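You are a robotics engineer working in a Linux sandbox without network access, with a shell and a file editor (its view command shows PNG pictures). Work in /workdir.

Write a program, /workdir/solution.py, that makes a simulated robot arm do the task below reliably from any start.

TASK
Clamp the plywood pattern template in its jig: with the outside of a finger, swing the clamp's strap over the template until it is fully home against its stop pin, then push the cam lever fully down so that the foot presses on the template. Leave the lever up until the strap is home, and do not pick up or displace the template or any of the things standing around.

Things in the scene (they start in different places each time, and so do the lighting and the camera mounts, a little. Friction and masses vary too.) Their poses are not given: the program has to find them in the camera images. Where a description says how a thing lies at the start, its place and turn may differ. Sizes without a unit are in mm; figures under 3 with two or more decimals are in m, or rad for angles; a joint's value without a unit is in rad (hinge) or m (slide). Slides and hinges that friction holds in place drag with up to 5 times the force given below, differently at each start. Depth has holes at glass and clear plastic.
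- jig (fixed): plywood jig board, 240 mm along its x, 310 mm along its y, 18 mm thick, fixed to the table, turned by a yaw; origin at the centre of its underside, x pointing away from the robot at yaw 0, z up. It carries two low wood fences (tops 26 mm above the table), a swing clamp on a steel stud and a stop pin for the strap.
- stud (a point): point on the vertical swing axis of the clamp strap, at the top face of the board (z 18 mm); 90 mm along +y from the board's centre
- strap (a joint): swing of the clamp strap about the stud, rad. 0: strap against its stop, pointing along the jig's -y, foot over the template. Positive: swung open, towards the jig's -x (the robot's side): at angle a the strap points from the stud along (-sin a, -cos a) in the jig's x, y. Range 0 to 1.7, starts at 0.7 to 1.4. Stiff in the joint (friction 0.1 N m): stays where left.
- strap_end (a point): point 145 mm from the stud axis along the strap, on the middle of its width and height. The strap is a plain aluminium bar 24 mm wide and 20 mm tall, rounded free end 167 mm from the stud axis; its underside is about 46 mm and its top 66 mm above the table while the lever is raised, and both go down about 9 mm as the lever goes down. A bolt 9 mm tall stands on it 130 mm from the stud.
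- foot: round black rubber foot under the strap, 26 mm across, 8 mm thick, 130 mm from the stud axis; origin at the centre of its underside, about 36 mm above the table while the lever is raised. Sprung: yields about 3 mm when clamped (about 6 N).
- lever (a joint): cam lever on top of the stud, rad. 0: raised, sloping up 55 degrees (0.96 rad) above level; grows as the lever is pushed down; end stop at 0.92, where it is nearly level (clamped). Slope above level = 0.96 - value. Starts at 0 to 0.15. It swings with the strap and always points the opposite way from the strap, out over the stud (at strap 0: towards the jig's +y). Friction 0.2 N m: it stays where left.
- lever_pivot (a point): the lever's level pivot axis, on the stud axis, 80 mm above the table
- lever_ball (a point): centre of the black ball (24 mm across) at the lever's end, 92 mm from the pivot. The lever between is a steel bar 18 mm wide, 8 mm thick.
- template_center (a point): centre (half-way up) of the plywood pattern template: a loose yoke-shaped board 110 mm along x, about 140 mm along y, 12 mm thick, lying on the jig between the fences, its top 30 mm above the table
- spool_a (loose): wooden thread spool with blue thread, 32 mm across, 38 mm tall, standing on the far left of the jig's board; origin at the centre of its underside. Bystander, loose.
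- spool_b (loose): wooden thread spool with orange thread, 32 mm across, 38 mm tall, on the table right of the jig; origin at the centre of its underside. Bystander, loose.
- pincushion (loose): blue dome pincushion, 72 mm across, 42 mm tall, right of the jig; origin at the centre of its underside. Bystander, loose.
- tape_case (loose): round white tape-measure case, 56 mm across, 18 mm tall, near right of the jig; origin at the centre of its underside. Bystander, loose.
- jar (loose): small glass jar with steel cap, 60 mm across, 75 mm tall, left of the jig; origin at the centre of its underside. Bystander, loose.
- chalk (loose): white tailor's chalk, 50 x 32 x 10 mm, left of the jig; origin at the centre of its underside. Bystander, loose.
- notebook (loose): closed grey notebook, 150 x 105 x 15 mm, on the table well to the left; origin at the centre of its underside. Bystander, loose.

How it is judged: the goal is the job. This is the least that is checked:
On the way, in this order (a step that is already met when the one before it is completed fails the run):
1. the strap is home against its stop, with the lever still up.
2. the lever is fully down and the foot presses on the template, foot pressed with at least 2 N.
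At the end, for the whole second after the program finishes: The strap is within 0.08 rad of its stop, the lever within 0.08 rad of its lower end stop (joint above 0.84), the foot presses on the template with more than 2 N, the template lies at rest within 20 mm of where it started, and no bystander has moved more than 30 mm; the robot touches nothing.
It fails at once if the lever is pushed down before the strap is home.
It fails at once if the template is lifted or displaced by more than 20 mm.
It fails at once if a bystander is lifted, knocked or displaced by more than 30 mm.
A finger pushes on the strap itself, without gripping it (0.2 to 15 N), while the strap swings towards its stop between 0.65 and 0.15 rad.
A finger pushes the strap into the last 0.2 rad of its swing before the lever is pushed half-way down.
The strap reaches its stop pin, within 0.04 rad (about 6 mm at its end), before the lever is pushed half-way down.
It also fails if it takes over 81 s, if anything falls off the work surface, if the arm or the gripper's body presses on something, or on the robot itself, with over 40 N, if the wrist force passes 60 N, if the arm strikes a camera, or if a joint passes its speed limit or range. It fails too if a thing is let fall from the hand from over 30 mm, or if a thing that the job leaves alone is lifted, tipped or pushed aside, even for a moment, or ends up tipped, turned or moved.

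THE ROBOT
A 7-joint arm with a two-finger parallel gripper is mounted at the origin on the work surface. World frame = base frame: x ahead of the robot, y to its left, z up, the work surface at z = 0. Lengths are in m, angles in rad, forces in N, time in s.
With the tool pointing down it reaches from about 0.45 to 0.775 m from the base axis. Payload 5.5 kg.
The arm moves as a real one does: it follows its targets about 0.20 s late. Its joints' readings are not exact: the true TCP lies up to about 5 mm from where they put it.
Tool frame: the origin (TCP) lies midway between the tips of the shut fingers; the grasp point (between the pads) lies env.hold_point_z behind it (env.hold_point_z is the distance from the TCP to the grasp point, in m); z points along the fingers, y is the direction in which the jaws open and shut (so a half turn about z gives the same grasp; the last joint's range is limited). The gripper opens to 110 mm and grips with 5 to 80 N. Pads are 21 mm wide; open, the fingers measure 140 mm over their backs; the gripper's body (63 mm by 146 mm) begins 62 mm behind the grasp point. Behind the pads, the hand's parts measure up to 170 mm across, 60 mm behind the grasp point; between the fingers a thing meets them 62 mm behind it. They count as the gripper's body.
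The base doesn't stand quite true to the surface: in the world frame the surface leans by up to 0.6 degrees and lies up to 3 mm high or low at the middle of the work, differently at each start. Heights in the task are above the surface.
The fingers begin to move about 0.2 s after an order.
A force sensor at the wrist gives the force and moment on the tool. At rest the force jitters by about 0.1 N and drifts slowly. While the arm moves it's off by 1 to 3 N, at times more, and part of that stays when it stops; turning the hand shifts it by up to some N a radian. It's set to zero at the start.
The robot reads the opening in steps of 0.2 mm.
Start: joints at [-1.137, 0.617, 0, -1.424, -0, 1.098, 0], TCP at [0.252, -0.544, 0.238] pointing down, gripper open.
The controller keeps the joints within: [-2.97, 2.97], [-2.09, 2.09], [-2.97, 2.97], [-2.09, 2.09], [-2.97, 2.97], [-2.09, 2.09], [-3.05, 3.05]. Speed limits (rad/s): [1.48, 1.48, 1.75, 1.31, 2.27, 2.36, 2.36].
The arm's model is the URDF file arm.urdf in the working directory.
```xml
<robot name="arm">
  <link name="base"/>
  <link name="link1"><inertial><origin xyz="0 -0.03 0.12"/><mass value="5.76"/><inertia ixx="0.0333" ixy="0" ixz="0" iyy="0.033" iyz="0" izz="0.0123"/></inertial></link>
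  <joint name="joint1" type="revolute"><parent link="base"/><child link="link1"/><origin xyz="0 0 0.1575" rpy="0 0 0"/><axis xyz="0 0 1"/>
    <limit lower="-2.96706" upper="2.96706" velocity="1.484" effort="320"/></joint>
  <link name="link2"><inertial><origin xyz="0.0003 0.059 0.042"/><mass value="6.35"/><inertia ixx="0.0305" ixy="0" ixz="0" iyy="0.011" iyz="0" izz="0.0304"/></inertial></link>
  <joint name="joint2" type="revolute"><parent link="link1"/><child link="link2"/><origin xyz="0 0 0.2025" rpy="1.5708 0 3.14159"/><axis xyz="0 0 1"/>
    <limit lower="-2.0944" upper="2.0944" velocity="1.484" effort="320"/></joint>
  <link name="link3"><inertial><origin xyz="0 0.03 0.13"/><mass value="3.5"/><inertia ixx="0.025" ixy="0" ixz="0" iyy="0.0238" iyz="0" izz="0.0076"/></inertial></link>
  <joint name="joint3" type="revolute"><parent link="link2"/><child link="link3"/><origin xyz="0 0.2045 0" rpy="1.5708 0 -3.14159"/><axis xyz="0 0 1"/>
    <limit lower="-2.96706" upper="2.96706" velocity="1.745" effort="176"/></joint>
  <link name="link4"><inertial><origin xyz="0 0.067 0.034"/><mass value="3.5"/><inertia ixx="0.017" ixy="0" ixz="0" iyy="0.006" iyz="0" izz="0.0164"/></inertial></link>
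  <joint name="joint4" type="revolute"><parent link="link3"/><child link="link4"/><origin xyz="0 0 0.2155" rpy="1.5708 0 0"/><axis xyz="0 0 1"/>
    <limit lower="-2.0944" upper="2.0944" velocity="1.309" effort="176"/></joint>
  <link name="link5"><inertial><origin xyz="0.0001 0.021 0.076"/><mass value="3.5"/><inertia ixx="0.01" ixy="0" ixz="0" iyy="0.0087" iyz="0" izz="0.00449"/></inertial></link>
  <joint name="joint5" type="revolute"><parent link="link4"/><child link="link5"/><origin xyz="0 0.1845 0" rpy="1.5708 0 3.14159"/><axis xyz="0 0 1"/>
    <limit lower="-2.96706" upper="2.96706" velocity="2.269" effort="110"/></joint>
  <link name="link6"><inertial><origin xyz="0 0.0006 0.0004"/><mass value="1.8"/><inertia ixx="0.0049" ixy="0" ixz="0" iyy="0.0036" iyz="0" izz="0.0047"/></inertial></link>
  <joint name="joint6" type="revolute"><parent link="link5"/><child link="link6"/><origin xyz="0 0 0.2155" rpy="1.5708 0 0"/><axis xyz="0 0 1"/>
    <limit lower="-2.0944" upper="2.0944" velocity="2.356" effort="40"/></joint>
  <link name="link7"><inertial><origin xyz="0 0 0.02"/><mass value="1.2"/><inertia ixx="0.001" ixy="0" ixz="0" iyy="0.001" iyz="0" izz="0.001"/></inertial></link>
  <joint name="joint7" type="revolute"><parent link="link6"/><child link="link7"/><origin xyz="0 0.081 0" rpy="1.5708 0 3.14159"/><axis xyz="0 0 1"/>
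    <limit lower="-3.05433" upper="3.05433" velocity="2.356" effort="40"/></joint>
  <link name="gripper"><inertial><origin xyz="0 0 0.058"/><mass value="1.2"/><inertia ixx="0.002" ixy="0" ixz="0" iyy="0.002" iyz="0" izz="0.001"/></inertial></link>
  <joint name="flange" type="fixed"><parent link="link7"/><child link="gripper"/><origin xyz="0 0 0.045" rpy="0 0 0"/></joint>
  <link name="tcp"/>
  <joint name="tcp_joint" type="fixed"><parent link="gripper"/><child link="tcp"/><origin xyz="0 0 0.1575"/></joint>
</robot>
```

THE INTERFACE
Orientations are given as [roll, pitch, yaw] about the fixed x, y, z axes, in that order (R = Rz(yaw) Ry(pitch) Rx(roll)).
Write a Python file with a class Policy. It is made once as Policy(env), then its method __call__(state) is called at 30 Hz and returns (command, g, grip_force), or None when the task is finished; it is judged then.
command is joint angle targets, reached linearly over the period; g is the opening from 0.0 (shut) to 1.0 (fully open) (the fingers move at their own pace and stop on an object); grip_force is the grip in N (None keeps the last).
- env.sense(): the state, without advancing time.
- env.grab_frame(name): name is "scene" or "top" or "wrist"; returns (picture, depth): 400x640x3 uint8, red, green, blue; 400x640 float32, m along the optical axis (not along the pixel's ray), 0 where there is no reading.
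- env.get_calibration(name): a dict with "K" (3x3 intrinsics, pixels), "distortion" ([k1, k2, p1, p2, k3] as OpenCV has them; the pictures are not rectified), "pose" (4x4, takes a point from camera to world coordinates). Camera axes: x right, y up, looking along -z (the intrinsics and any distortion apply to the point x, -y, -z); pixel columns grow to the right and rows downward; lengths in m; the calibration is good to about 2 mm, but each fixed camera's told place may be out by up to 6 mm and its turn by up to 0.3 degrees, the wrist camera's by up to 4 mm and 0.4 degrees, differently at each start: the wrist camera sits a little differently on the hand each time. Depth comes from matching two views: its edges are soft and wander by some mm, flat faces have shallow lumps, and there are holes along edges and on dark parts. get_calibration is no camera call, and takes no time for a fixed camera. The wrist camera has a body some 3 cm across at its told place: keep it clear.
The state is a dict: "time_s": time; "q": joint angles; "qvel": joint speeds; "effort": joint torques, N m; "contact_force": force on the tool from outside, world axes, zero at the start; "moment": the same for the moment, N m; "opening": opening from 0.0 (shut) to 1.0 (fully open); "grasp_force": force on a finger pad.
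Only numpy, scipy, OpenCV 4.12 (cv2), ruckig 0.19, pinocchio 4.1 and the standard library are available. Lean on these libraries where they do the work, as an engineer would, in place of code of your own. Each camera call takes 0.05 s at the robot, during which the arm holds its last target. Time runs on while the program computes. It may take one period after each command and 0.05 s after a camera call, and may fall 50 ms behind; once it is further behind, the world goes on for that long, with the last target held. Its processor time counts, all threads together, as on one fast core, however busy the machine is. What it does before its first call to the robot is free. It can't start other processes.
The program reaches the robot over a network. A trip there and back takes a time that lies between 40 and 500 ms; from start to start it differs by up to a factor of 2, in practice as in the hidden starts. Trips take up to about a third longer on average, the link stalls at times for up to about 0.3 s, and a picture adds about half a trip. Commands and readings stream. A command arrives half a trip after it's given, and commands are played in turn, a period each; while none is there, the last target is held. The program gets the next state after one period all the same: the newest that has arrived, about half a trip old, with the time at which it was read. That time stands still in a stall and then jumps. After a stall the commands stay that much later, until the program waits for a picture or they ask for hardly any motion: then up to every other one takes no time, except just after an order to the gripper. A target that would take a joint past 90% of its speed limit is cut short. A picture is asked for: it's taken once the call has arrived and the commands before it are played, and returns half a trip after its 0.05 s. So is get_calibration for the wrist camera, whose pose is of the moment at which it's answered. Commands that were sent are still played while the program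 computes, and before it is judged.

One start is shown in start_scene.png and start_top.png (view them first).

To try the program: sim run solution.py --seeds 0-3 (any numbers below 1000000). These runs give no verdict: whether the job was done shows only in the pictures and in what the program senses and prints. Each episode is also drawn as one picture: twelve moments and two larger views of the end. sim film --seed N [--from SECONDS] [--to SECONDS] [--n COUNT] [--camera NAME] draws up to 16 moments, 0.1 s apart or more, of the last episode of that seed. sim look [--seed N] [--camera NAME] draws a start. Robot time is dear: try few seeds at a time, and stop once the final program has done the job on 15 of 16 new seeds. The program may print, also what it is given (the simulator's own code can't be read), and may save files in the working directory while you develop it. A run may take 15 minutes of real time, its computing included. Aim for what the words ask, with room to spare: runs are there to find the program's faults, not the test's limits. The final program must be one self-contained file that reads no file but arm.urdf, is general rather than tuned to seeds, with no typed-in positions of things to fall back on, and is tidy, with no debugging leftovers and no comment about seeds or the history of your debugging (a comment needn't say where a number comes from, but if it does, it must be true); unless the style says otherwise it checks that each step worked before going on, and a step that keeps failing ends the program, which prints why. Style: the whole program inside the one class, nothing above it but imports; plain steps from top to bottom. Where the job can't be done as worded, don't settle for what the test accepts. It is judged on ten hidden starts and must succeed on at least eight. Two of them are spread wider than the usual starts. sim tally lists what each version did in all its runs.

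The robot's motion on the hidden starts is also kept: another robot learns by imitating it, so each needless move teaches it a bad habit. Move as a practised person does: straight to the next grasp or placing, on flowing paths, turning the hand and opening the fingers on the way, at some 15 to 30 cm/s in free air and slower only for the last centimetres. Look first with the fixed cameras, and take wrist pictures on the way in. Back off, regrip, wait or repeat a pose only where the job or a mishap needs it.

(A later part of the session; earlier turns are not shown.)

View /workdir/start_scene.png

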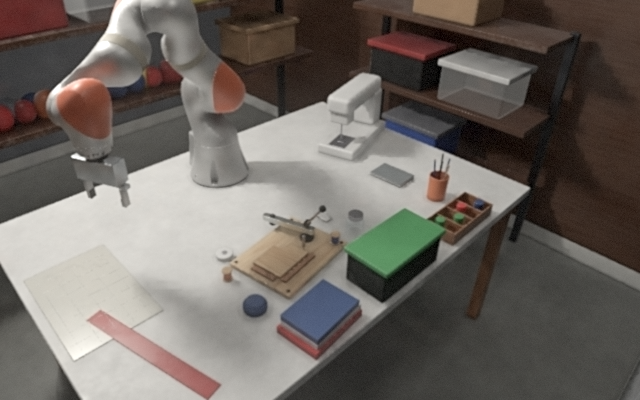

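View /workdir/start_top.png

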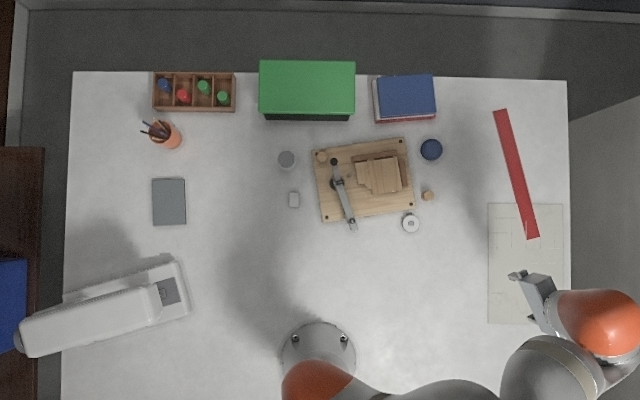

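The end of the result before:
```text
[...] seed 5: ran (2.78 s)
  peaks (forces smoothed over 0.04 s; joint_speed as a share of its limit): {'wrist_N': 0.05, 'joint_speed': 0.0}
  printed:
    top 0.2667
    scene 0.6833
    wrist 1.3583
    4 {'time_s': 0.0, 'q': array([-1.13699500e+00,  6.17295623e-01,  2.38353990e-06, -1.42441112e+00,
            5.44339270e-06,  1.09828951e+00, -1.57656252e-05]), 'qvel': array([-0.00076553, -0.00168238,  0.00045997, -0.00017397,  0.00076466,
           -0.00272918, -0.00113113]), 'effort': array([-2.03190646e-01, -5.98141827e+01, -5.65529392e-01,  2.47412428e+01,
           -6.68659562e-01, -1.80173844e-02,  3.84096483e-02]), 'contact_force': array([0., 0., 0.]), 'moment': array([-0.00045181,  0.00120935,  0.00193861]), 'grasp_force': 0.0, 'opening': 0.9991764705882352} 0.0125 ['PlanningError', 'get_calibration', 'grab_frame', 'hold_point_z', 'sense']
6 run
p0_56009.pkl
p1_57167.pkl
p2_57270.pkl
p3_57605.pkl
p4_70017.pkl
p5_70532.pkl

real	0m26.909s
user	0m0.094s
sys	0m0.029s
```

```bash
cd /workdir; cat > /tmp/c.py <<'E'
import numpy as np, pickle, glob, cv2
np.set_printoptions(precision=4,suppress=True,linewidth=150)
def cloud(f):
    img,d,c=f
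    v,u=np.mgrid[:400,:640]
    n=cv2.undistortPoints(np.c_[u.ravel(),v.ravel()].astype(np.float64)[:,None],np.array(c['K']),np.array(c['distortion']))[:,0]
    z=d.ravel()
    P=np.c_[n[:,0]*z,-n[:,1]*z,-z]@np.array(c['pose'])[:3,:3].T+np.array(c['pose'])[:3,3]
    P[z==0]=np.nan
    return P.reshape(400,640,3)
E
cat > /tmp/a.py <<'E'
import sys; sys.path.insert(0,'/tmp')
from c import *
rows=[]
for i,f in enumerate(sorted(glob.glob('data/p*'))):
    d=pickle.load(open(f,'rb'))
    if i<2:
        for n in ('top','scene','wrist'): print(n,d[n][2])
    P=cloud(d['top'])
    h=cv2.applyColorMap(np.clip((np.nan_to_num(P[...,2],nan=-1)+.01)/.16*255,0,255).astype(np.uint8),cv2.COLORMAP_TURBO)
    s=np.s_[100:270,260:470]
    rows.append(cv2.resize(np.hstack([d['top'][0][s][...,::-1],h[s]]),None,fx=2.2,fy=2.2,interpolation=cv2.INTER_NEAREST))
cv2.imwrite('/tmp/o.png',np.hstack([np.vstack(rows[:3]),np.vstack(rows[3:])]))
E
python3 /tmp/a.py
```

View /tmp/o.png

```text
top {'K': array([[387.9568,   0.    , 314.8597],
       [  0.    , 387.9568, 200.241 ],
       [  0.    ,   0.    ,   1.    ]]), 'distortion': array([-0.0419,  0.    ,  0.    ,  0.    ,  0.    ]), 'pose': array([[ 0.0145,  0.9981, -0.06  ,  0.4668],
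       [-0.9996,  0.016 ,  0.0245,  0.038 ],
       [ 0.0254,  0.0597,  0.9979,  1.248 ],
       [ 0.    ,  0.    ,  0.    ,  1.    ]])}
scene {'K': array([[474.2659,   0.    , 313.8637],
       [  0.    , 474.2659, 200.49  ],
       [  0.    ,   0.    ,   1.    ]]), 'distortion': array([-0.0677,  0.    ,  0.    ,  0.    ,  0.    ]), 'pose': array([[ 0.7123, -0.3929,  0.5816,  1.4664],
       [ 0.7016,  0.4245, -0.5724, -0.8921],
       [-0.022 ,  0.8157,  0.578 ,  1.0086],
       [ 0.    ,  0.    ,  0.    ,  1.    ]])}
wrist {'K': array([[389.3868,   0.    , 318.93  ],
       [  0.    , 389.3868, 205.217 ],
       [  0.    ,   0.    ,   1.    ]]), 'distortion': array([-0.0279,  0.    ,  0.    ,  0.    ,  0.    ]), 'pose': array([[-0.908 ,  0.3993,  0.1268,  0.2938],
       [-0.4189, -0.8646, -0.2773, -0.611 ],
       [-0.0011, -0.305 ,  0.9524,  0.3763],
       [ 0.    ,  0.    ,  0.    ,  1.    ]])}
top {'K': array([[387.9568,   0.    , 314.8597],
       [  0.    , 387.9568, 200.241 ],
       [  0.    ,   0.    ,   1.    ]]), 'distortion': array([-0.0419,  0.    ,  0.    ,  0.    ,  0.    ]), 'pose': array([[ 0.0111,  0.9978, -0.0655,  0.4574],
       [-0.9999,  0.0107, -0.0073,  0.0096],
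       [-0.0065,  0.0656,  0.9978,  1.2683],
       [ 0.    ,  0.    ,  0.    ,  1.    ]])}
scene {'K': array([[474.2659,   0.    , 313.8637],
       [  0.    , 474.2659, 200.49  ],
       [  0.    ,   0.    ,   1.    ]]), 'distortion': array([-0.0677,  0.    ,  0.    ,  0.    ,  0.    ]), 'pose': array([[ 0.6968, -0.4067,  0.5908,  1.4741],
       [ 0.7172,  0.3849, -0.5809, -0.9191],
       [ 0.0088,  0.8285,  0.5599,  1.0127],
       [ 0.    ,  0.    ,  0.    ,  1.    ]])}
wrist {'K': array([[389.3868,   0.    , 318.93  ],
       [  0.    , 389.3868, 205.217 ],
       [  0.    ,   0.    ,   1.    ]]), 'distortion': array([-0.0279,  0.    ,  0.    ,  0.    ,  0.    ]), 'pose': array([[-0.908 ,  0.3993,  0.1268,  0.2938],
       [-0.4189, -0.8646, -0.2773, -0.611 ],
       [-0.0011, -0.305 ,  0.9524,  0.3763],
       [ 0.    ,  0.    ,  0.    ,  1.    ]])}
```

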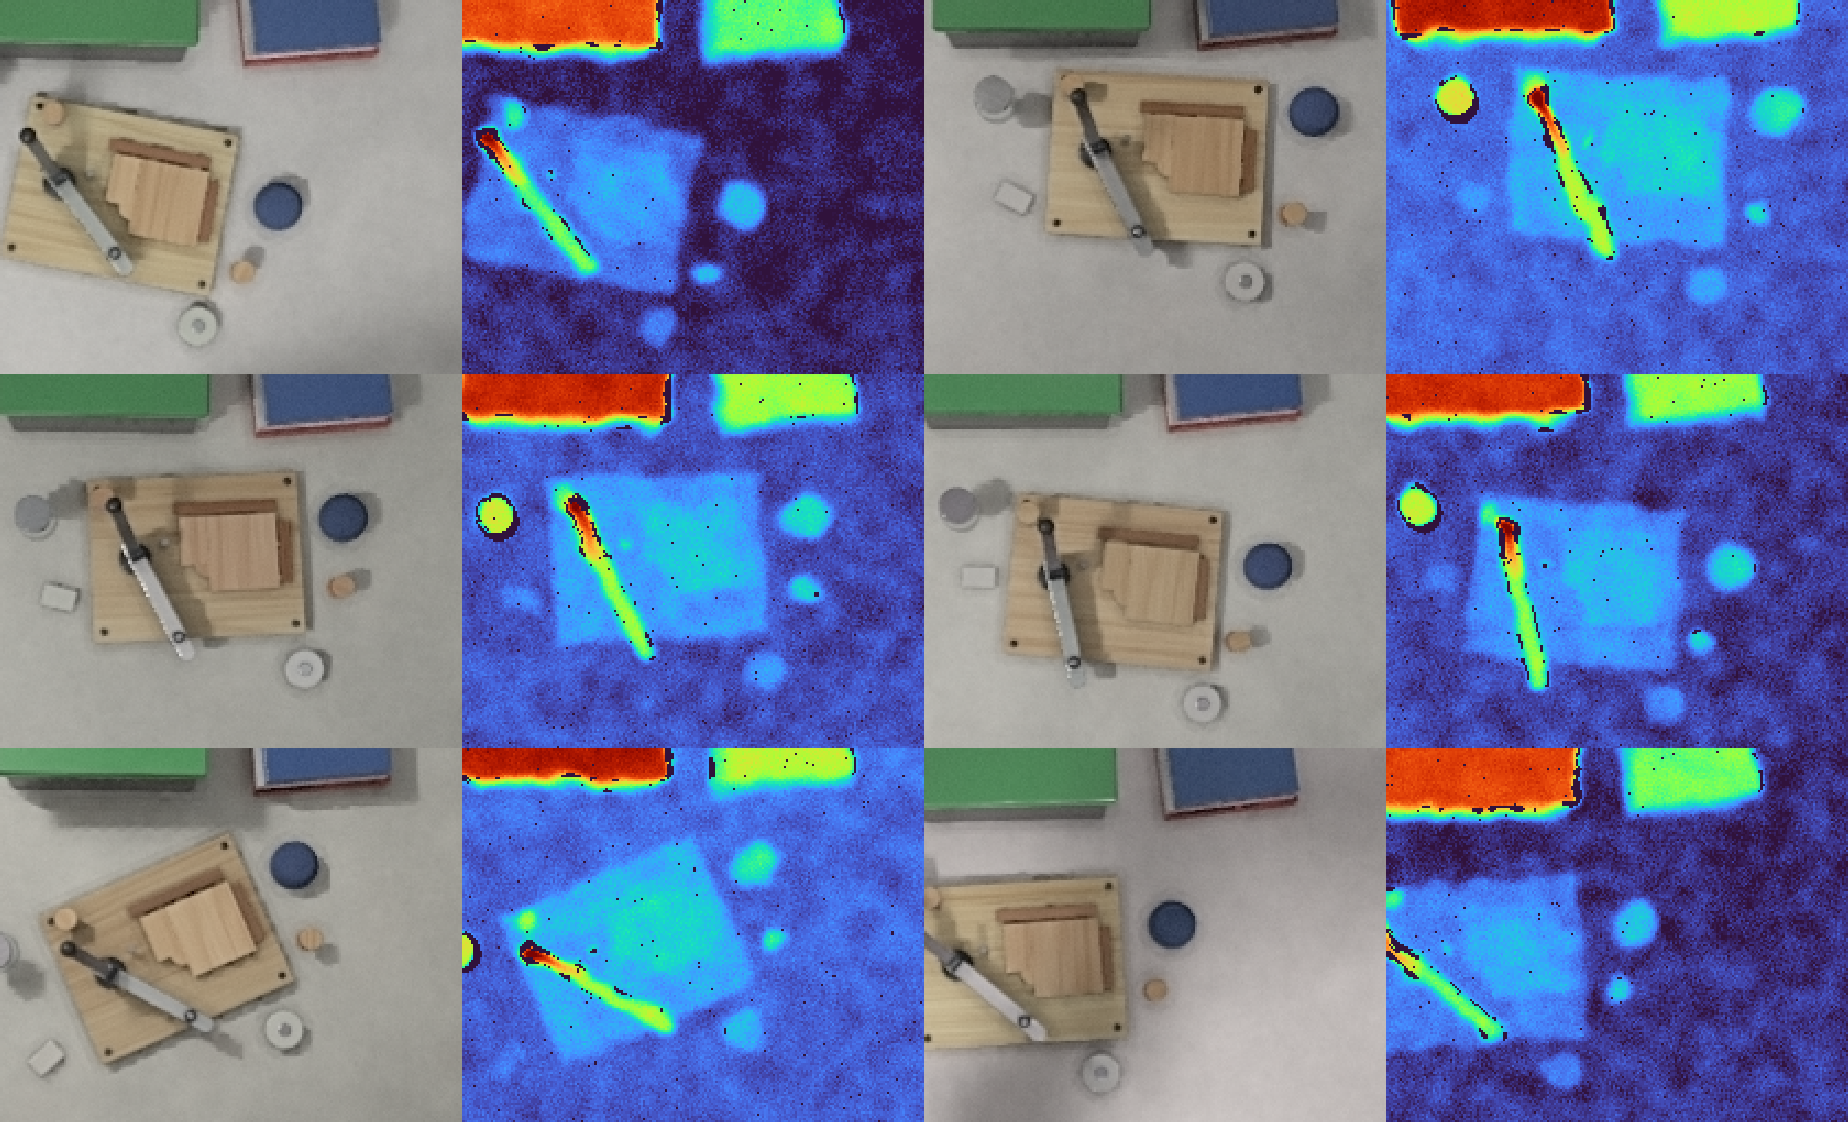

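```bash
cd /workdir; cat > /tmp/a.py <<'E'
import sys; sys.path.insert(0,'/tmp')
from c import *
import pinocchio as pin
m=pin.buildModelFromUrdf('arm.urdf'); dd=m.createData()
ims=[]
for i,f in enumerate(sorted(glob.glob('data/p*'))):
    d=pickle.load(open(f,'rb'))
    P=cloud(d['top']); img=d['top'][0]
    ok=(abs(P[...,2])<.02)&(P[...,0]>.25)&(P[...,0]<.8)&(abs(P[...,1])<.5)
    Q=P[ok]
    for k in range(5):
        c=np.linalg.lstsq(np.c_[Q[:,:2],np.ones(len(Q))],Q[:,2],rcond=None)[0]
        r=P[...,2]-P[...,0]*c[0]-P[...,1]*c[1]-c[2]; Q=P[ok&(abs(r)<.005)]
    hsv=cv2.cvtColor(cv2.GaussianBlur(img,(3,3),0),cv2.COLOR_RGB2HSV)
    mk=((hsv[...,1]>50)&(hsv[...,0]<35)&(r>.005)&(r<.045)).astype(np.uint8)
    mk=cv2.morphologyEx(mk,cv2.MORPH_CLOSE,np.ones((3,3)))
    n,l,st,_=cv2.connectedComponentsWithStats(mk)
    k=1+st[1:,4].argmax()
    pts=P[(l==k)&np.isfinite(r)][:,:2].astype(np.float32)
    print(c,c@[.6,0,1],cv2.minAreaRect(pts), np.median(hsv[l==k],0), np.median(hsv[ok&(abs(r)<.003)],0))
    g=(hsv[...,0]>45)&(hsv[...,0]<80)&(hsv[...,1]>80)&(r>.1)
    print(' green',np.nanpercentile(P[g],[1,99],axis=0).ravel())
    pin.framesForwardKinematics(m,dd,d['state']['q']); T=dd.oMf[m.getFrameId('tcp')].homogeneous
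    if i==0: print(T,np.linalg.inv(T)@d['wrist'][2]['pose'])
    W=(cloud(d['wrist'])-T[:3,3])@T[:3,:3]
    for sgn in (1,-1):
        fm=(W[...,2]<.02)&(W[...,1]*sgn>.02)
        for z0 in (-.005,-.015,-.03,-.045):
            s=fm&(abs(W[...,2]-z0)<.003)
            if s.sum() and i<2: print('  ',sgn,z0,np.percentile(W[s][:,0],[3,50,97]),np.percentile(W[s][:,1],[3,97]))
    ims.append(cv2.convertScaleAbs(d['wrist'][0][250:,:,::-1],alpha=2))
    if i==0: ims.append(cv2.applyColorMap(np.clip(d['wrist'][1][250:]/.2*255,0,255).astype(np.uint8),cv2.COLORMAP_TURBO))
cv2.imwrite('/tmp/o.png',cv2.resize(np.vstack(ims[:5]),None,fx=2,fy=2))
E
python3 /tmp/a.py
```

View /tmp/o.png

```text
[-0.0083  0.0045 -0.0002] -0.005125215412298496 ((0.5831605792045593, 0.007404983043670654), (0.3044312596321106, 0.24162422120571136), 79.95852661132812) [ 20.  75. 169.] [ 23.   8. 175.]
 green [ 0.7805 -0.0816  0.1035  0.9316  0.193   0.1291]
[[-0.4203  0.9074  0.0007  0.2522]
 [ 0.9074  0.4203 -0.0014 -0.5444]
 [-0.0016  0.     -1.      0.2375]
 [ 0.      0.      0.      1.    ]] [[ 0.0015 -0.9519 -0.3065 -0.0781]
 [-1.     -0.0011 -0.0015  0.0097]
 [ 0.0011  0.3065 -0.9519 -0.1387]
 [ 0.      0.      0.      1.    ]]
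   1 -0.005 [-0.0092 -0.0063  0.0198] [0.0593 0.078 ]
   1 -0.015 [-0.0092 -0.0066  0.0168] [0.059  0.0767]
   1 -0.03 [-0.0097 -0.0049  0.0128] [0.059  0.0751]
   1 -0.045 [-0.0093 -0.006   0.008 ] [0.0618 0.0767]
   -1 -0.005 [-0.0092 -0.0056  0.0246] [-0.0714 -0.0493]
   -1 -0.015 [-0.0093 -0.0058  0.0122] [-0.0642 -0.0491]
   -1 -0.03 [-0.0092 -0.003   0.0106] [-0.0625 -0.0498]
   -1 -0.045 [-0.0096 -0.006   0.0081] [-0.0646 -0.0522]
[-0.0018  0.0051  0.0059] 0.004809295994799298 ((0.6000421047210693, -0.0898163914680481), (0.24244405329227448, 0.31730571389198303), 4.249319076538086) [ 18.  76. 151.] [ 26.  12. 160.]
 green [ 0.7833 -0.089   0.1134  0.9358  0.1862  0.141 ]
   1 -0.005 [-0.0084 -0.0055  0.0205] [0.0558 0.0867]
   1 -0.015 [-0.0087 -0.0063  0.0183] [0.0556 0.0744]
   1 -0.03 [-0.0088 -0.0025  0.0123] [0.0556 0.0716]
   1 -0.045 [-0.0084 -0.0056  0.0093] [0.0579 0.0714]
   -1 -0.005 [-0.0082 -0.0031  0.0318] [-0.0819 -0.0534]
   -1 -0.015 [-0.0084 -0.0038  0.0198] [-0.0715 -0.0534]
   -1 -0.03 [-0.0082 -0.0017  0.0129] [-0.0697 -0.0543]
   -1 -0.045 [-0.0085 -0.0035  0.0101] [-0.0689 -0.0565]
[ 0.008  -0.0012  0.004 ] 0.00880326853258961 ((0.5458714962005615, -0.0553489625453949), (0.24529674649238586, 0.31205669045448303), 24.95146369934082) [ 17.  78. 162.] [ 24.  14. 165.]
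 green [ 0.7782 -0.0921  0.1172  0.9302  0.1778  0.1465]
[0.0018 0.0085 0.0079] 0.008966729409611185 ((0.6234292984008789, -0.11409109830856323), (0.31520262360572815, 0.24641641974449158), 87.29476928710938) [ 18.  77. 155.] [ 17.  10. 159.]
 green [ 0.7837 -0.0894  0.1159  0.9369  0.1876  0.1458]
[0.0001 0.0078 0.0015] 0.001611602249892215 ((0.55119788646698, -0.09681391716003418), (0.3145250976085663, 0.24358512461185455), 84.94091796875) [ 17.  75. 159.] [ 23.  11. 170.]
 green [ 0.7809 -0.091   0.1104  0.9325  0.1857  0.1385]
[-0.0083  0.      0.0017] -0.003269942471295883 ((0.5708816647529602, 0.047423772513866425), (0.24365200102329254, 0.3058355152606964), 1.4844638109207153) [ 18.  79. 142.] [  8.  11. 181.]
 green [ 0.7826 -0.0873  0.1041  0.9338  0.1896  0.1312]
```

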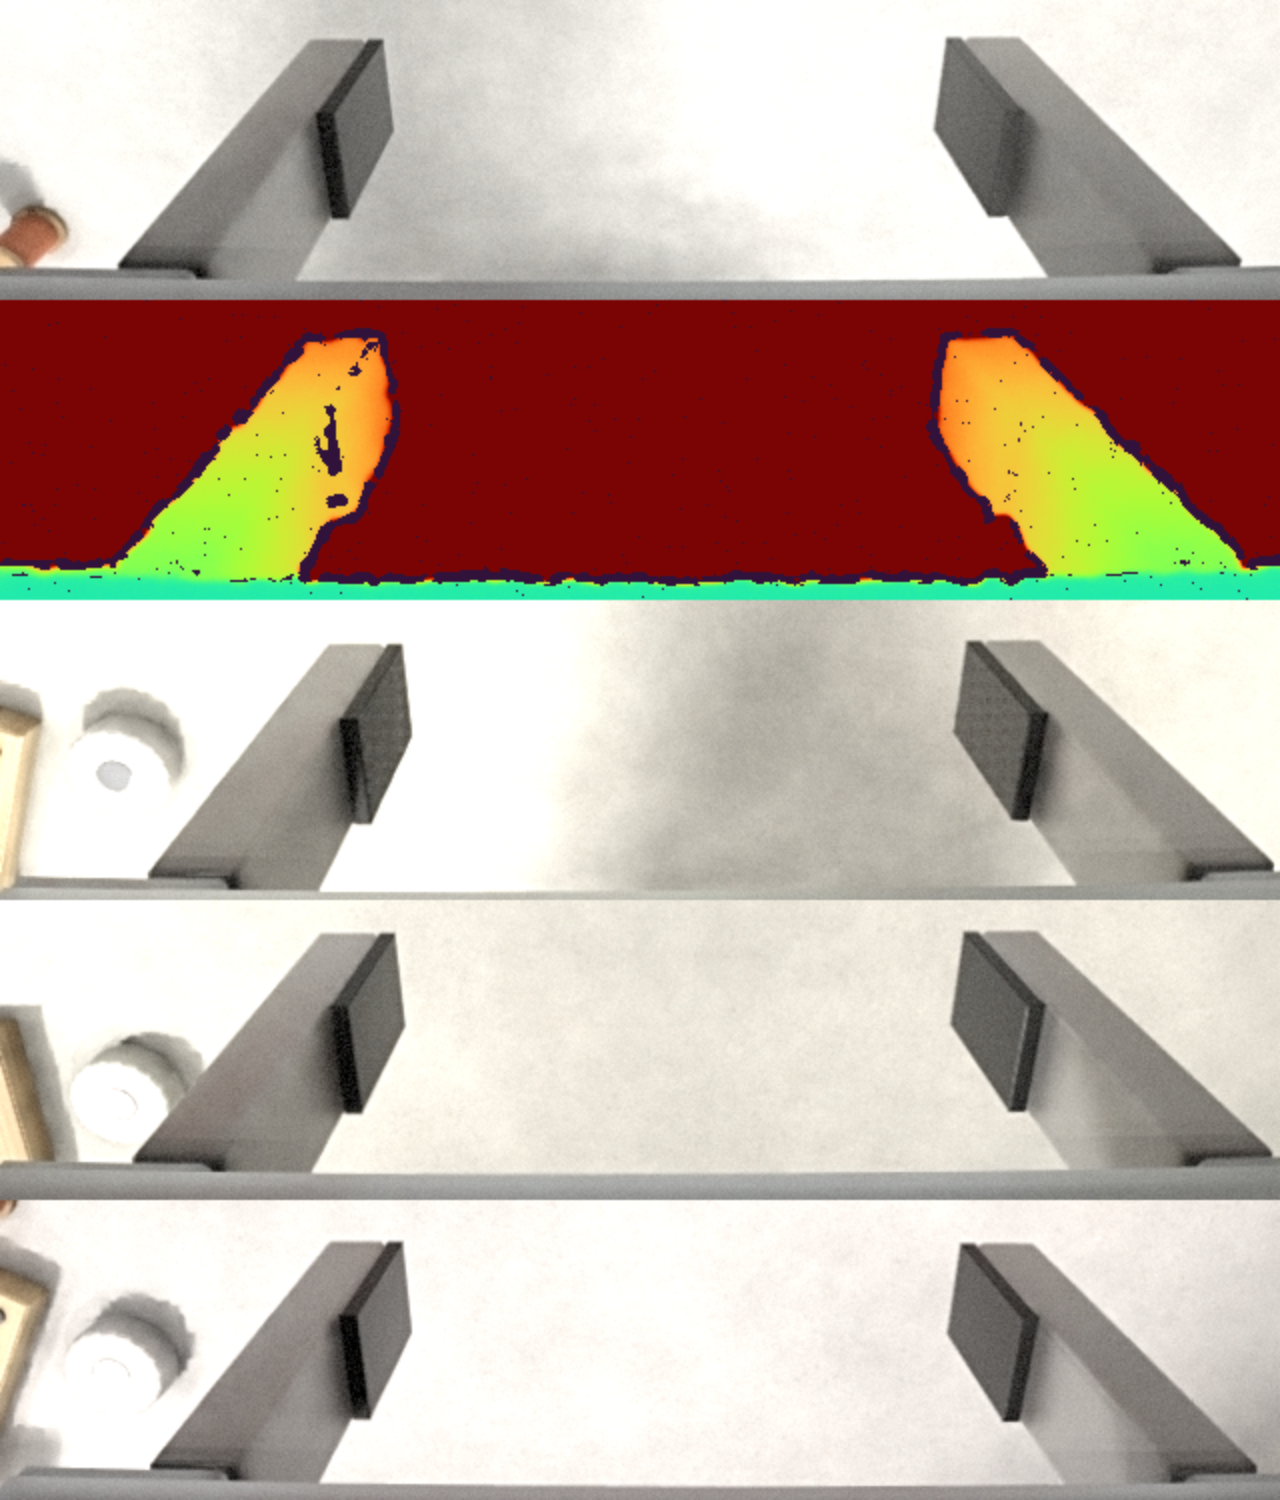

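```bash
cd /workdir; cat > solution.py <<'E'
import cv2
import numpy as np
import pinocchio as pin
from ruckig import InputParameter, Ruckig, Trajectory
from scipy.interpolate import BPoly, make_interp_spline
from scipy.ndimage import gaussian_filter1d, map_coordinates
from scipy.optimize import least_squares


class Policy:
    """Swings the clamp's strap home with the back of a finger, then presses the cam lever down.

    A hand pose is (x, y, z, heading) of the TCP with the fingers pointing down; the heading is
    the direction from the fingers to the wrist camera. The jig's pose is (x, y, z, yaw) of the
    point of the table under the stud. Units are m, rad, N and s.
    """

    PERIOD = 1 / 30

    # The jig and its clamp; heights are above the table.
    BOARD_HALF = np.array([0.120, 0.155])
    BOARD_TOP = 0.018
    STUD_OFFSET = 0.090
    STRAP_HALF_WIDTH = 0.012
    STRAP_TOP = 0.066
    PIVOT_HEIGHT = 0.080
    LEVER_LENGTH = 0.092
    LEVER_SLOPE = 0.96
    LEVER_STOP = 0.92
    BALL_RADIUS = 0.012

    # The hand.
    FINGER_THICKNESS = 0.015
    FINGER_HALF_WIDTH = 0.009
    WRIST_TO_TCP = 0.2835
    UPRIGHT_REACH = (0.44, 0.76)
    GRIP_FORCE = 40.0

    # The motion.
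    VIEW_HEIGHT = 0.21
    PUSH_RADIUS = 0.115
    PUSH_HEIGHT = 0.047
    FREE_SPEED = 0.28
    PUSH_SPEED = 0.11
    TOUCH_SPEED = 0.045
    CREEP_SPEED = 0.004

    class Failure(Exception):
        """A step did not work; the message says why."""

    def __init__(self, env):
        self.model = pin.buildModelFromUrdf("arm.urdf")
        self.data = self.model.createData()
        self.tcp = self.model.getFrameId("tcp")
        self.env = env
        self.state = env.sense()
        self.command = np.array(self.state["q"])
        self.pose = self.measured_pose()
        self.jig = None
        self.steps = self.run()

    def __call__(self, state):
        self.state = state
        try:
            self.command = next(self.steps)
        except StopIteration:
            return None
        except self.Failure as failure:
            print(f"Stopped: {failure}")
            return None
        return self.command, 0.0, self.GRIP_FORCE

    # ---------------------------------------------------------------- the job

    def run(self):
        strap = self.look_from_top()
        wrist = self.env.get_calibration("wrist")
        wrist["mount"] = np.linalg.inv(self.tool_frame(self.state["q"])) @ wrist["pose"]

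        view = self.at_strap(strap, 0.085, 0.030, self.VIEW_HEIGHT)
        yield from self.follow([(self.curve(self.pose, view), self.FREE_SPEED, 0.0)])
        yield from self.hold(0.3)
        strap = self.look_from_wrist(wrist)

        yield from self.swing_strap(strap)
        yield from self.press_lever()
        up = self.pose + [0, 0, 0.08, 0]
        yield from self.follow([(self.curve(self.pose, up), self.FREE_SPEED, 0.0)])
        yield from self.hold(0.3)
        self.env.grab_frame("wrist")
        self.env.grab_frame("scene")

    def swing_strap(self, strap):
        first = strap + 0.006 / self.PUSH_RADIUS
        near, past = 0.005 / self.PUSH_RADIUS, -0.005 / self.PUSH_RADIUS
        beside = self.pushing(first + 0.12)
        descent = self.curve(self.pose, beside + [0, 0, 0.10, 0], beside + [0, 0, 0.02, 0],
                             beside, self.pushing(first))
        meet = self.arc(self.pushing, first, strap - 0.03)
        sweep = self.arc(self.pushing, strap - 0.03, near)
        creep = self.arc(self.pushing, near, past)
        yield from self.follow([(descent, 0.2, self.TOUCH_SPEED),
                                (meet, self.TOUCH_SPEED, self.TOUCH_SPEED),
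                                (sweep, self.PUSH_SPEED, self.CREEP_SPEED),
                                (creep, self.CREEP_SPEED, 0.0)],
                               lambda: self.state["contact_force"] @ self.jig_axes()[:, 0] < -12)
        yield from self.hold(0.8)

    def press_lever(self):
        clear = self.pushing(0.10)
        first, near, past = -0.10, self.LEVER_STOP - 0.06, self.LEVER_STOP + 0.06
        start = self.pressing(first)
        lead = start + 5 * (start - self.pressing(first + 0.1))
        over = self.curve(self.pose, clear, clear + [0, 0, 0.13, 0], lead, start)
        yield from self.follow([(over, self.FREE_SPEED, self.TOUCH_SPEED),
                                (self.arc(self.pressing, first, near), 0.06, self.CREEP_SPEED),
                                (self.arc(self.pressing, near, past), self.CREEP_SPEED, 0.0)],
                               lambda: self.state["contact_force"][2] > 22)
        yield from self.hold(0.8)

    # ---------------------------------------------------------------- hand poses at the clamp

    def jig_axes(self):
        return pin.rpy.rpyToMatrix(0.0, 0.0, self.jig[3])

    def at_strap(self, angle, radius, aside, height):
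        """Hand pose `radius` along the strap at `angle` and `aside` towards its open side."""
        turn = self.jig[3] - angle
        place = pin.rpy.rpyToMatrix(0.0, 0.0, turn) @ [-aside, -radius, height]
        return np.r_[self.jig[:3] + place, turn + np.pi / 2]

    def pushing(self, angle):
        """Hand pose with the back of a finger flat on the side of the strap at `angle`."""
        aside = self.STRAP_HALF_WIDTH + self.FINGER_THICKNESS
        return self.at_strap(angle, self.PUSH_RADIUS, aside, self.PUSH_HEIGHT)

    def pressing(self, lever):
        """Hand pose with the fingertips on the ball of the lever at joint value `lever`."""
        slope = self.LEVER_SLOPE - lever
        roll = self.BALL_RADIUS * (lever - self.LEVER_STOP / 2)
        height = self.PIVOT_HEIGHT + self.LEVER_LENGTH * np.sin(slope) + self.BALL_RADIUS
        return self.at_strap(0.0, -self.LEVER_LENGTH * np.cos(slope) - roll, 0.002 * lever, height)

    # ---------------------------------------------------------------- seeing

    def look_from_top(self):
        camera = self.env.get_calibration("top")
        picture, depth = self.env.grab_frame("top")
        points = self.point_cloud(depth, camera)
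        x, y, z = np.moveaxis(points, -1, 0)
        on_table = (x > 0.25) & (x < 0.8) & (abs(y) < 0.5) & (abs(z) < 0.025)
        points[..., 2] -= self.fit_plane(points[on_table])(x, y)
        wood = self.wood_map(picture, points)
        self.jig = self.search_board(wood * (points[..., 2] > 0.006) * (points[..., 2] < 0.04), camera)
        self.fit_board(wood, camera)
        return self.fit_strap(points)

    def look_from_wrist(self, wrist):
        picture, depth = self.env.grab_frame("wrist")
        mount = wrist["mount"].copy()
        camera = dict(wrist, pose=self.tool_frame(self.env.sense()["q"]) @ mount)
        points = self.point_cloud(depth, camera)
        local = (points - self.jig[:3]) @ self.jig_axes() + [0, self.STUD_OFFSET, 0]
        on_board = (abs(local[..., :2]) < self.BOARD_HALF).all(-1)
        level = points - on_board[..., None] * [0, 0, self.BOARD_TOP]
        table = self.fit_plane(level[abs(level[..., 2]) < 0.015])
        self.jig[2] = table(*self.jig[:2])
        points[..., 2] -= table(points[..., 0], points[..., 1])
        self.fit_board(self.wood_map(picture, points), camera)
        return self.fit_strap(points)

    @staticmethod
    def point_cloud(depth, camera):
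        """The point seen by each pixel, NaN where there is no depth."""
        rows, columns = depth.shape
        normal = np.stack(cv2.initInverseRectificationMap(
            camera["K"], camera["distortion"], None, np.eye(3), (columns, rows), cv2.CV_32FC1), -1)
        rays = np.dstack([normal, np.ones_like(depth)]) * [1, -1, -1]
        points = rays * np.where(depth > 0, depth, np.nan)[..., None]
        return points @ camera["pose"][:3, :3].T + camera["pose"][:3, 3]

    @staticmethod
    def sample(image, points, camera):
        """The image's values at world points, NaN outside the picture."""
        local = (points.reshape(-1, 3) - camera["pose"][:3, 3]) @ camera["pose"][:3, :3] * [1, -1, -1]
        pixels = cv2.projectPoints(local, np.zeros(3), np.zeros(3), camera["K"], camera["distortion"])[0]
        values = map_coordinates(image, pixels[:, 0, ::-1].T, order=1, cval=np.nan)
        return values.reshape(points.shape[:-1])

    def fit_plane(self, points):
        """The height z(x, y) of the plane on which most of the points lie."""
        if len(points) < 2000:
            raise self.Failure("the table is not in view")
        x, y, z = points[::len(points) // 2000].T
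        a, b, c = least_squares(lambda p: p[0] * x + p[1] * y + p[2] - z, [0, 0, np.median(z)],
                                loss="cauchy", f_scale=0.002).x
        return lambda x, y: a * x + b * y + c

    @staticmethod
    def wood_map(picture, points):
        """0 for pixels as grey as the table, rising to 1 for pixels as warm in colour as plywood."""
        red, green, blue = np.moveaxis(cv2.blur(picture.astype(np.float32), (3, 3)), -1, 0)
        warmth = (red - blue) / (red + green + blue + 30)
        table = np.median(warmth[abs(points[..., 2]) < 0.004])
        return np.clip((warmth - table - 0.015) / 0.06, 0, 1)

    def search_board(self, raised_wood, camera):
        """The jig pose whose outline best encloses the raised wood, to about a centimetre."""
        cell = 0.006
        x, y = np.mgrid[0.2:1.0:cell, -0.55:0.55:cell]
        grid = np.dstack([x, y, np.full_like(x, self.BOARD_TOP)])
        plan = np.nan_to_num(self.sample(raised_wood, grid, camera)).astype(np.float32)
        offsets = np.dstack(np.mgrid[-37:38, -37:38]) * cell
        fits = []
        for yaw in np.arange(-1.3, 1.31, 0.05):
            axes = pin.rpy.rpyToMatrix(0.0, 0.0, yaw)[:2, :2]
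            outside = (abs(offsets @ axes) - self.BOARD_HALF).max(-1)
            inside, rim = outside < 0, (outside >= 0) & (outside < 0.02)
            score = cv2.filter2D(plan, -1, (inside.astype(np.float32) - rim) / inside.sum())
            best = np.unravel_index(score.argmax(), score.shape)
            fits.append((score[best], *(grid[best][:2] + axes[:, 1] * self.STUD_OFFSET), 0.0, yaw))
        score, *jig = max(fits)
        if score < 0.4:
            raise self.Failure("no jig board in the top picture")
        return np.array(jig)

    def fit_board(self, wood, camera):
        """Refines the jig pose by fitting the board's outline to the edge of the wood."""
        normals = np.repeat([[1, 0], [0, 1], [-1, 0], [0, -1]], 40, axis=0)
        along = np.tile(np.linspace(-0.92, 0.92, 40), 4)[:, None]
        outline = (normals + along * normals[:, ::-1]) * self.BOARD_HALF - [0, self.STUD_OFFSET]
        for reach in (0.025, 0.010):
            steps = np.linspace(-reach, reach, 51)
            across = outline[:, None] + steps[:, None] * normals[:, None]
            across = np.dstack([across, np.full(across.shape[:2], self.BOARD_TOP)])
            profiles = self.sample(wood, self.jig[:3] + across @ self.jig_axes().T, camera)
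            seen = (profiles[:, :5].mean(1) > 0.6) & (profiles[:, -5:].mean(1) < 0.4)
            if min((seen & (normals[:, axis] != 0)).sum() for axis in (0, 1)) < 6:
                raise self.Failure("too little of the board's outline is in view")
            edge = steps[gaussian_filter1d(profiles[seen], 3, order=1).argmin(1)]
            (nx, ny), (px, py) = normals[seen].T, outline[seen].T
            effect = np.c_[nx, ny, px * ny - py * nx]
            dx, dy, turn = least_squares(lambda p: effect @ p - edge, np.zeros(3),
                                         loss="soft_l1", f_scale=0.001).x
            self.jig += np.r_[self.jig_axes() @ [dx, dy, 0], turn]

    def fit_strap(self, points):
        """The strap's angle, from the points at the height of its top."""
        top = points[abs(points[..., 2] - self.STRAP_TOP) < 0.014]
        x, y, _ = ((top - self.jig[:3]) @ self.jig_axes()).T
        radius, angle = np.hypot(x, y), np.arctan2(-x, -y)
        bar = (radius > 0.07) & (radius < 0.16) & (angle > -0.25) & (angle < 1.9)
        if bar.sum() < 30:
            raise self.Failure("the strap is not in view")
        bar &= abs(angle - np.median(angle[bar])) * radius < 2 * self.STRAP_HALF_WIDTH
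        return angle[bar].mean()

    # ---------------------------------------------------------------- moving

    def tool_frame(self, q):
        pin.framesForwardKinematics(self.model, self.data, np.asarray(q))
        return self.data.oMf[self.tcp].homogeneous

    def measured_pose(self):
        tool = self.tool_frame(self.state["q"])
        return np.r_[tool[:3, 3], np.arctan2(-tool[1, 0], -tool[0, 0])]

    def joints_for(self, pose):
        """Inverse kinematics with joint 3 held; the hand leans where it cannot reach upright."""
        reach = np.hypot(*pose[:2])
        near, far = self.UPRIGHT_REACH
        beyond = 0.01 * (np.logaddexp(0, (near - reach) / 0.01) - np.logaddexp(0, (reach - far) / 0.01))
        lean = pin.exp3(np.array([-pose[1], pose[0], 0]) / reach * np.arcsin(beyond / self.WRIST_TO_TCP))
        goal = pin.SE3(lean @ pin.rpy.rpyToMatrix(0.0, np.pi, pose[3]), pose[:3])
        q, free = self.command.copy(), [0, 1, 3, 4, 5, 6]
        for _ in range(20):
            error = pin.log6(pin.SE3(self.tool_frame(q)).actInv(goal)).vector
            if np.linalg.norm(error) < 1e-6 and (abs(q) < self.model.upperPositionLimit - 0.01).all():
                return q
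            jacobian = pin.computeFrameJacobian(self.model, self.data, q, self.tcp)
            q[free] += np.linalg.solve(jacobian[:, free], error)
        raise self.Failure(f"the hand cannot reach {pose[:3].round(3)}")

    @staticmethod
    def curve(*controls):
        """Poses along the Bezier curve with these control poses."""
        return BPoly(np.array(controls)[:, None], [0, 1])(np.linspace(0, 1, 80))

    @staticmethod
    def arc(pose_at, first, last):
        return np.array([pose_at(value) for value in np.linspace(first, last, 40)])

    def follow(self, legs, stop=lambda: False):
        """Moves along legs of (poses, top speed, speed at the end); True if `stop` cut it short."""
        speed, time = 0.0, self.PERIOD
        for poses, top_speed, end_speed in legs:
            distance = np.r_[0, np.linalg.norm(np.diff(poses[:, :3], axis=0), axis=1).cumsum()]
            path = make_interp_spline(distance, poses, k=1)
            limits, timing = InputParameter(1), Trajectory(1)
            limits.current_position, limits.current_velocity = [0.0], [speed]
            limits.target_position, limits.target_velocity = [distance[-1]], [end_speed]
            limits.max_velocity, limits.max_acceleration, limits.max_jerk = [top_speed], [0.7], [5.0]
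            Ruckig(1).calculate(limits, timing)
            while time < timing.duration + (self.PERIOD if end_speed == 0 else 0):
                if stop():
                    return True
                self.pose = path(timing.at_time(min(time, timing.duration))[0][0])
                yield self.joints_for(self.pose)
                time += self.PERIOD
            speed, time = end_speed, time - timing.duration
        return False

    def hold(self, seconds):
        for _ in range(round(seconds / self.PERIOD)):
            yield self.command
E
cat > wrap.txt <<'E'


import pickle as _pk, time as _tm
class _Env:
    def __init__(s, env, log): s.e=env; s.log=log; s.hold_point_z=env.hold_point_z
    def sense(s): return s.e.sense()
    def grab_frame(s,n):
        f=s.e.grab_frame(n); s.log['frames'].append((n,f,s.e.sense(),len(s.log['rows']))); return f
    def get_calibration(s,n):
        c=s.e.get_calibration(n); s.log['cal'][n]=dict(c); return c
_Base=Policy
class Policy(_Base):
    def __init__(s, env):
        s.log=dict(frames=[],cal={},rows=[])
        super().__init__(_Env(env,s.log))
        s.log['cal']['scene']=env.get_calibration('scene')
    def __call__(s,state):
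        try: r=super().__call__(state)
        except Exception:
            s.dump(); raise
        s.log['rows'].append((dict(state),s.command.copy(),s.pose.copy(),None if s.jig is None else s.jig.copy()))
        if r is None: s.dump()
        return r
    def dump(s):
        n='data/r%d.pkl'%(int(_tm.time()*1000)%10**8)
        _pk.dump(s.log,open(n,'wb')); print(n)
E
cat > /tmp/t.py <<'E'
import sys; sys.path.insert(0,'/tmp'); sys.path.insert(0,'/workdir')
from c import *
import time
from solution import Policy
class E:
    def __init__(s,d): s.d=d
    def sense(s): return s.d['state']
    def grab_frame(s,n): return s.d[n][:2]
    def get_calibration(s,n): return dict(s.d[n][2])
ims=[]
for f in sorted(glob.glob('data/p*')):
    d=pickle.load(open(f,'rb')); p=Policy(E(d)); t=time.process_time(); a=p.look_from_top(); print(p.jig,a,time.process_time()-t, p.pose, np.nanmax(abs(p.point_cloud(d['top'][1],d['top'][2])-cloud(d['top']))))
    cam=d['top'][2]; im=cv2.resize(d['top'][0][...,::-1],None,fx=4,fy=4,interpolation=cv2.INTER_CUBIC)
    def px(P):
        l=(np.array(P)-cam['pose'][:3,3])@cam['pose'][:3,:3]*[1,-1,-1]
        return ((cv2.projectPoints(l,np.zeros(3),np.zeros(3),cam['K'],cam['distortion'])[0][:,0]+.5)*4-.5).round().astype(np.int32)
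    cv2.polylines(im,[px([p.jig[:3]+p.jig_axes()@[x*.12,y*.155-.09,.018] for x,y in((1,1),(1,-1),(-1,-1),(-1,1))])],True,(0,0,255))
    cv2.polylines(im,[px([p.at_strap(a,r,s,.066)[:3] for r,s in((0,.012),(.167,.012),(.167,-.012),(0,-.012))])],True,(0,255,0))
    c=px([p.jig[:3]])[0]; ims.append(im[c[1]-240:c[1]+260,c[0]-170:c[0]+430])
cv2.imwrite('/tmp/o.png',np.hstack([np.vstack(ims[i:i+2]) for i in (0,2,4)]))
E
OMP_NUM_THREADS=1 python3 /tmp/t.py
```

View /tmp/o.png

```text
[ 0.5968  0.0984  0.     -0.1697] 0.7397202638667852 0.5130951400000001 [ 0.2522 -0.5444  0.2375 -1.137 ] 6.396039520240038e-08
[ 0.5947 -0.0028  0.      0.0568] 1.1843413679754153 0.48398090999999965 [ 0.2522 -0.5445  0.2375 -1.137 ] 6.307077571321429e-08
[0.5092 0.028  0.     0.4345] 0.9335739156316046 0.5386694599999999 [ 0.2522 -0.5444  0.2375 -1.137 ] 6.199844704291024e-08
[ 0.6298 -0.0264  0.     -0.0607] 1.0923213156999465 0.5204668660000005 [ 0.2522 -0.5444  0.2375 -1.137 ] 6.303672539509364e-08
[ 0.5599 -0.0045  0.     -0.0968] 1.2829612450265067 0.49209129199999957 [ 0.2522 -0.5444  0.2375 -1.137 ] 6.3100500602431e-08
[0.5659 0.1384 0.     0.027 ] 0.7969620267472793 0.41856363499999993 [ 0.2522 -0.5444  0.2375 -1.137 ] 6.446989453401386e-08
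```

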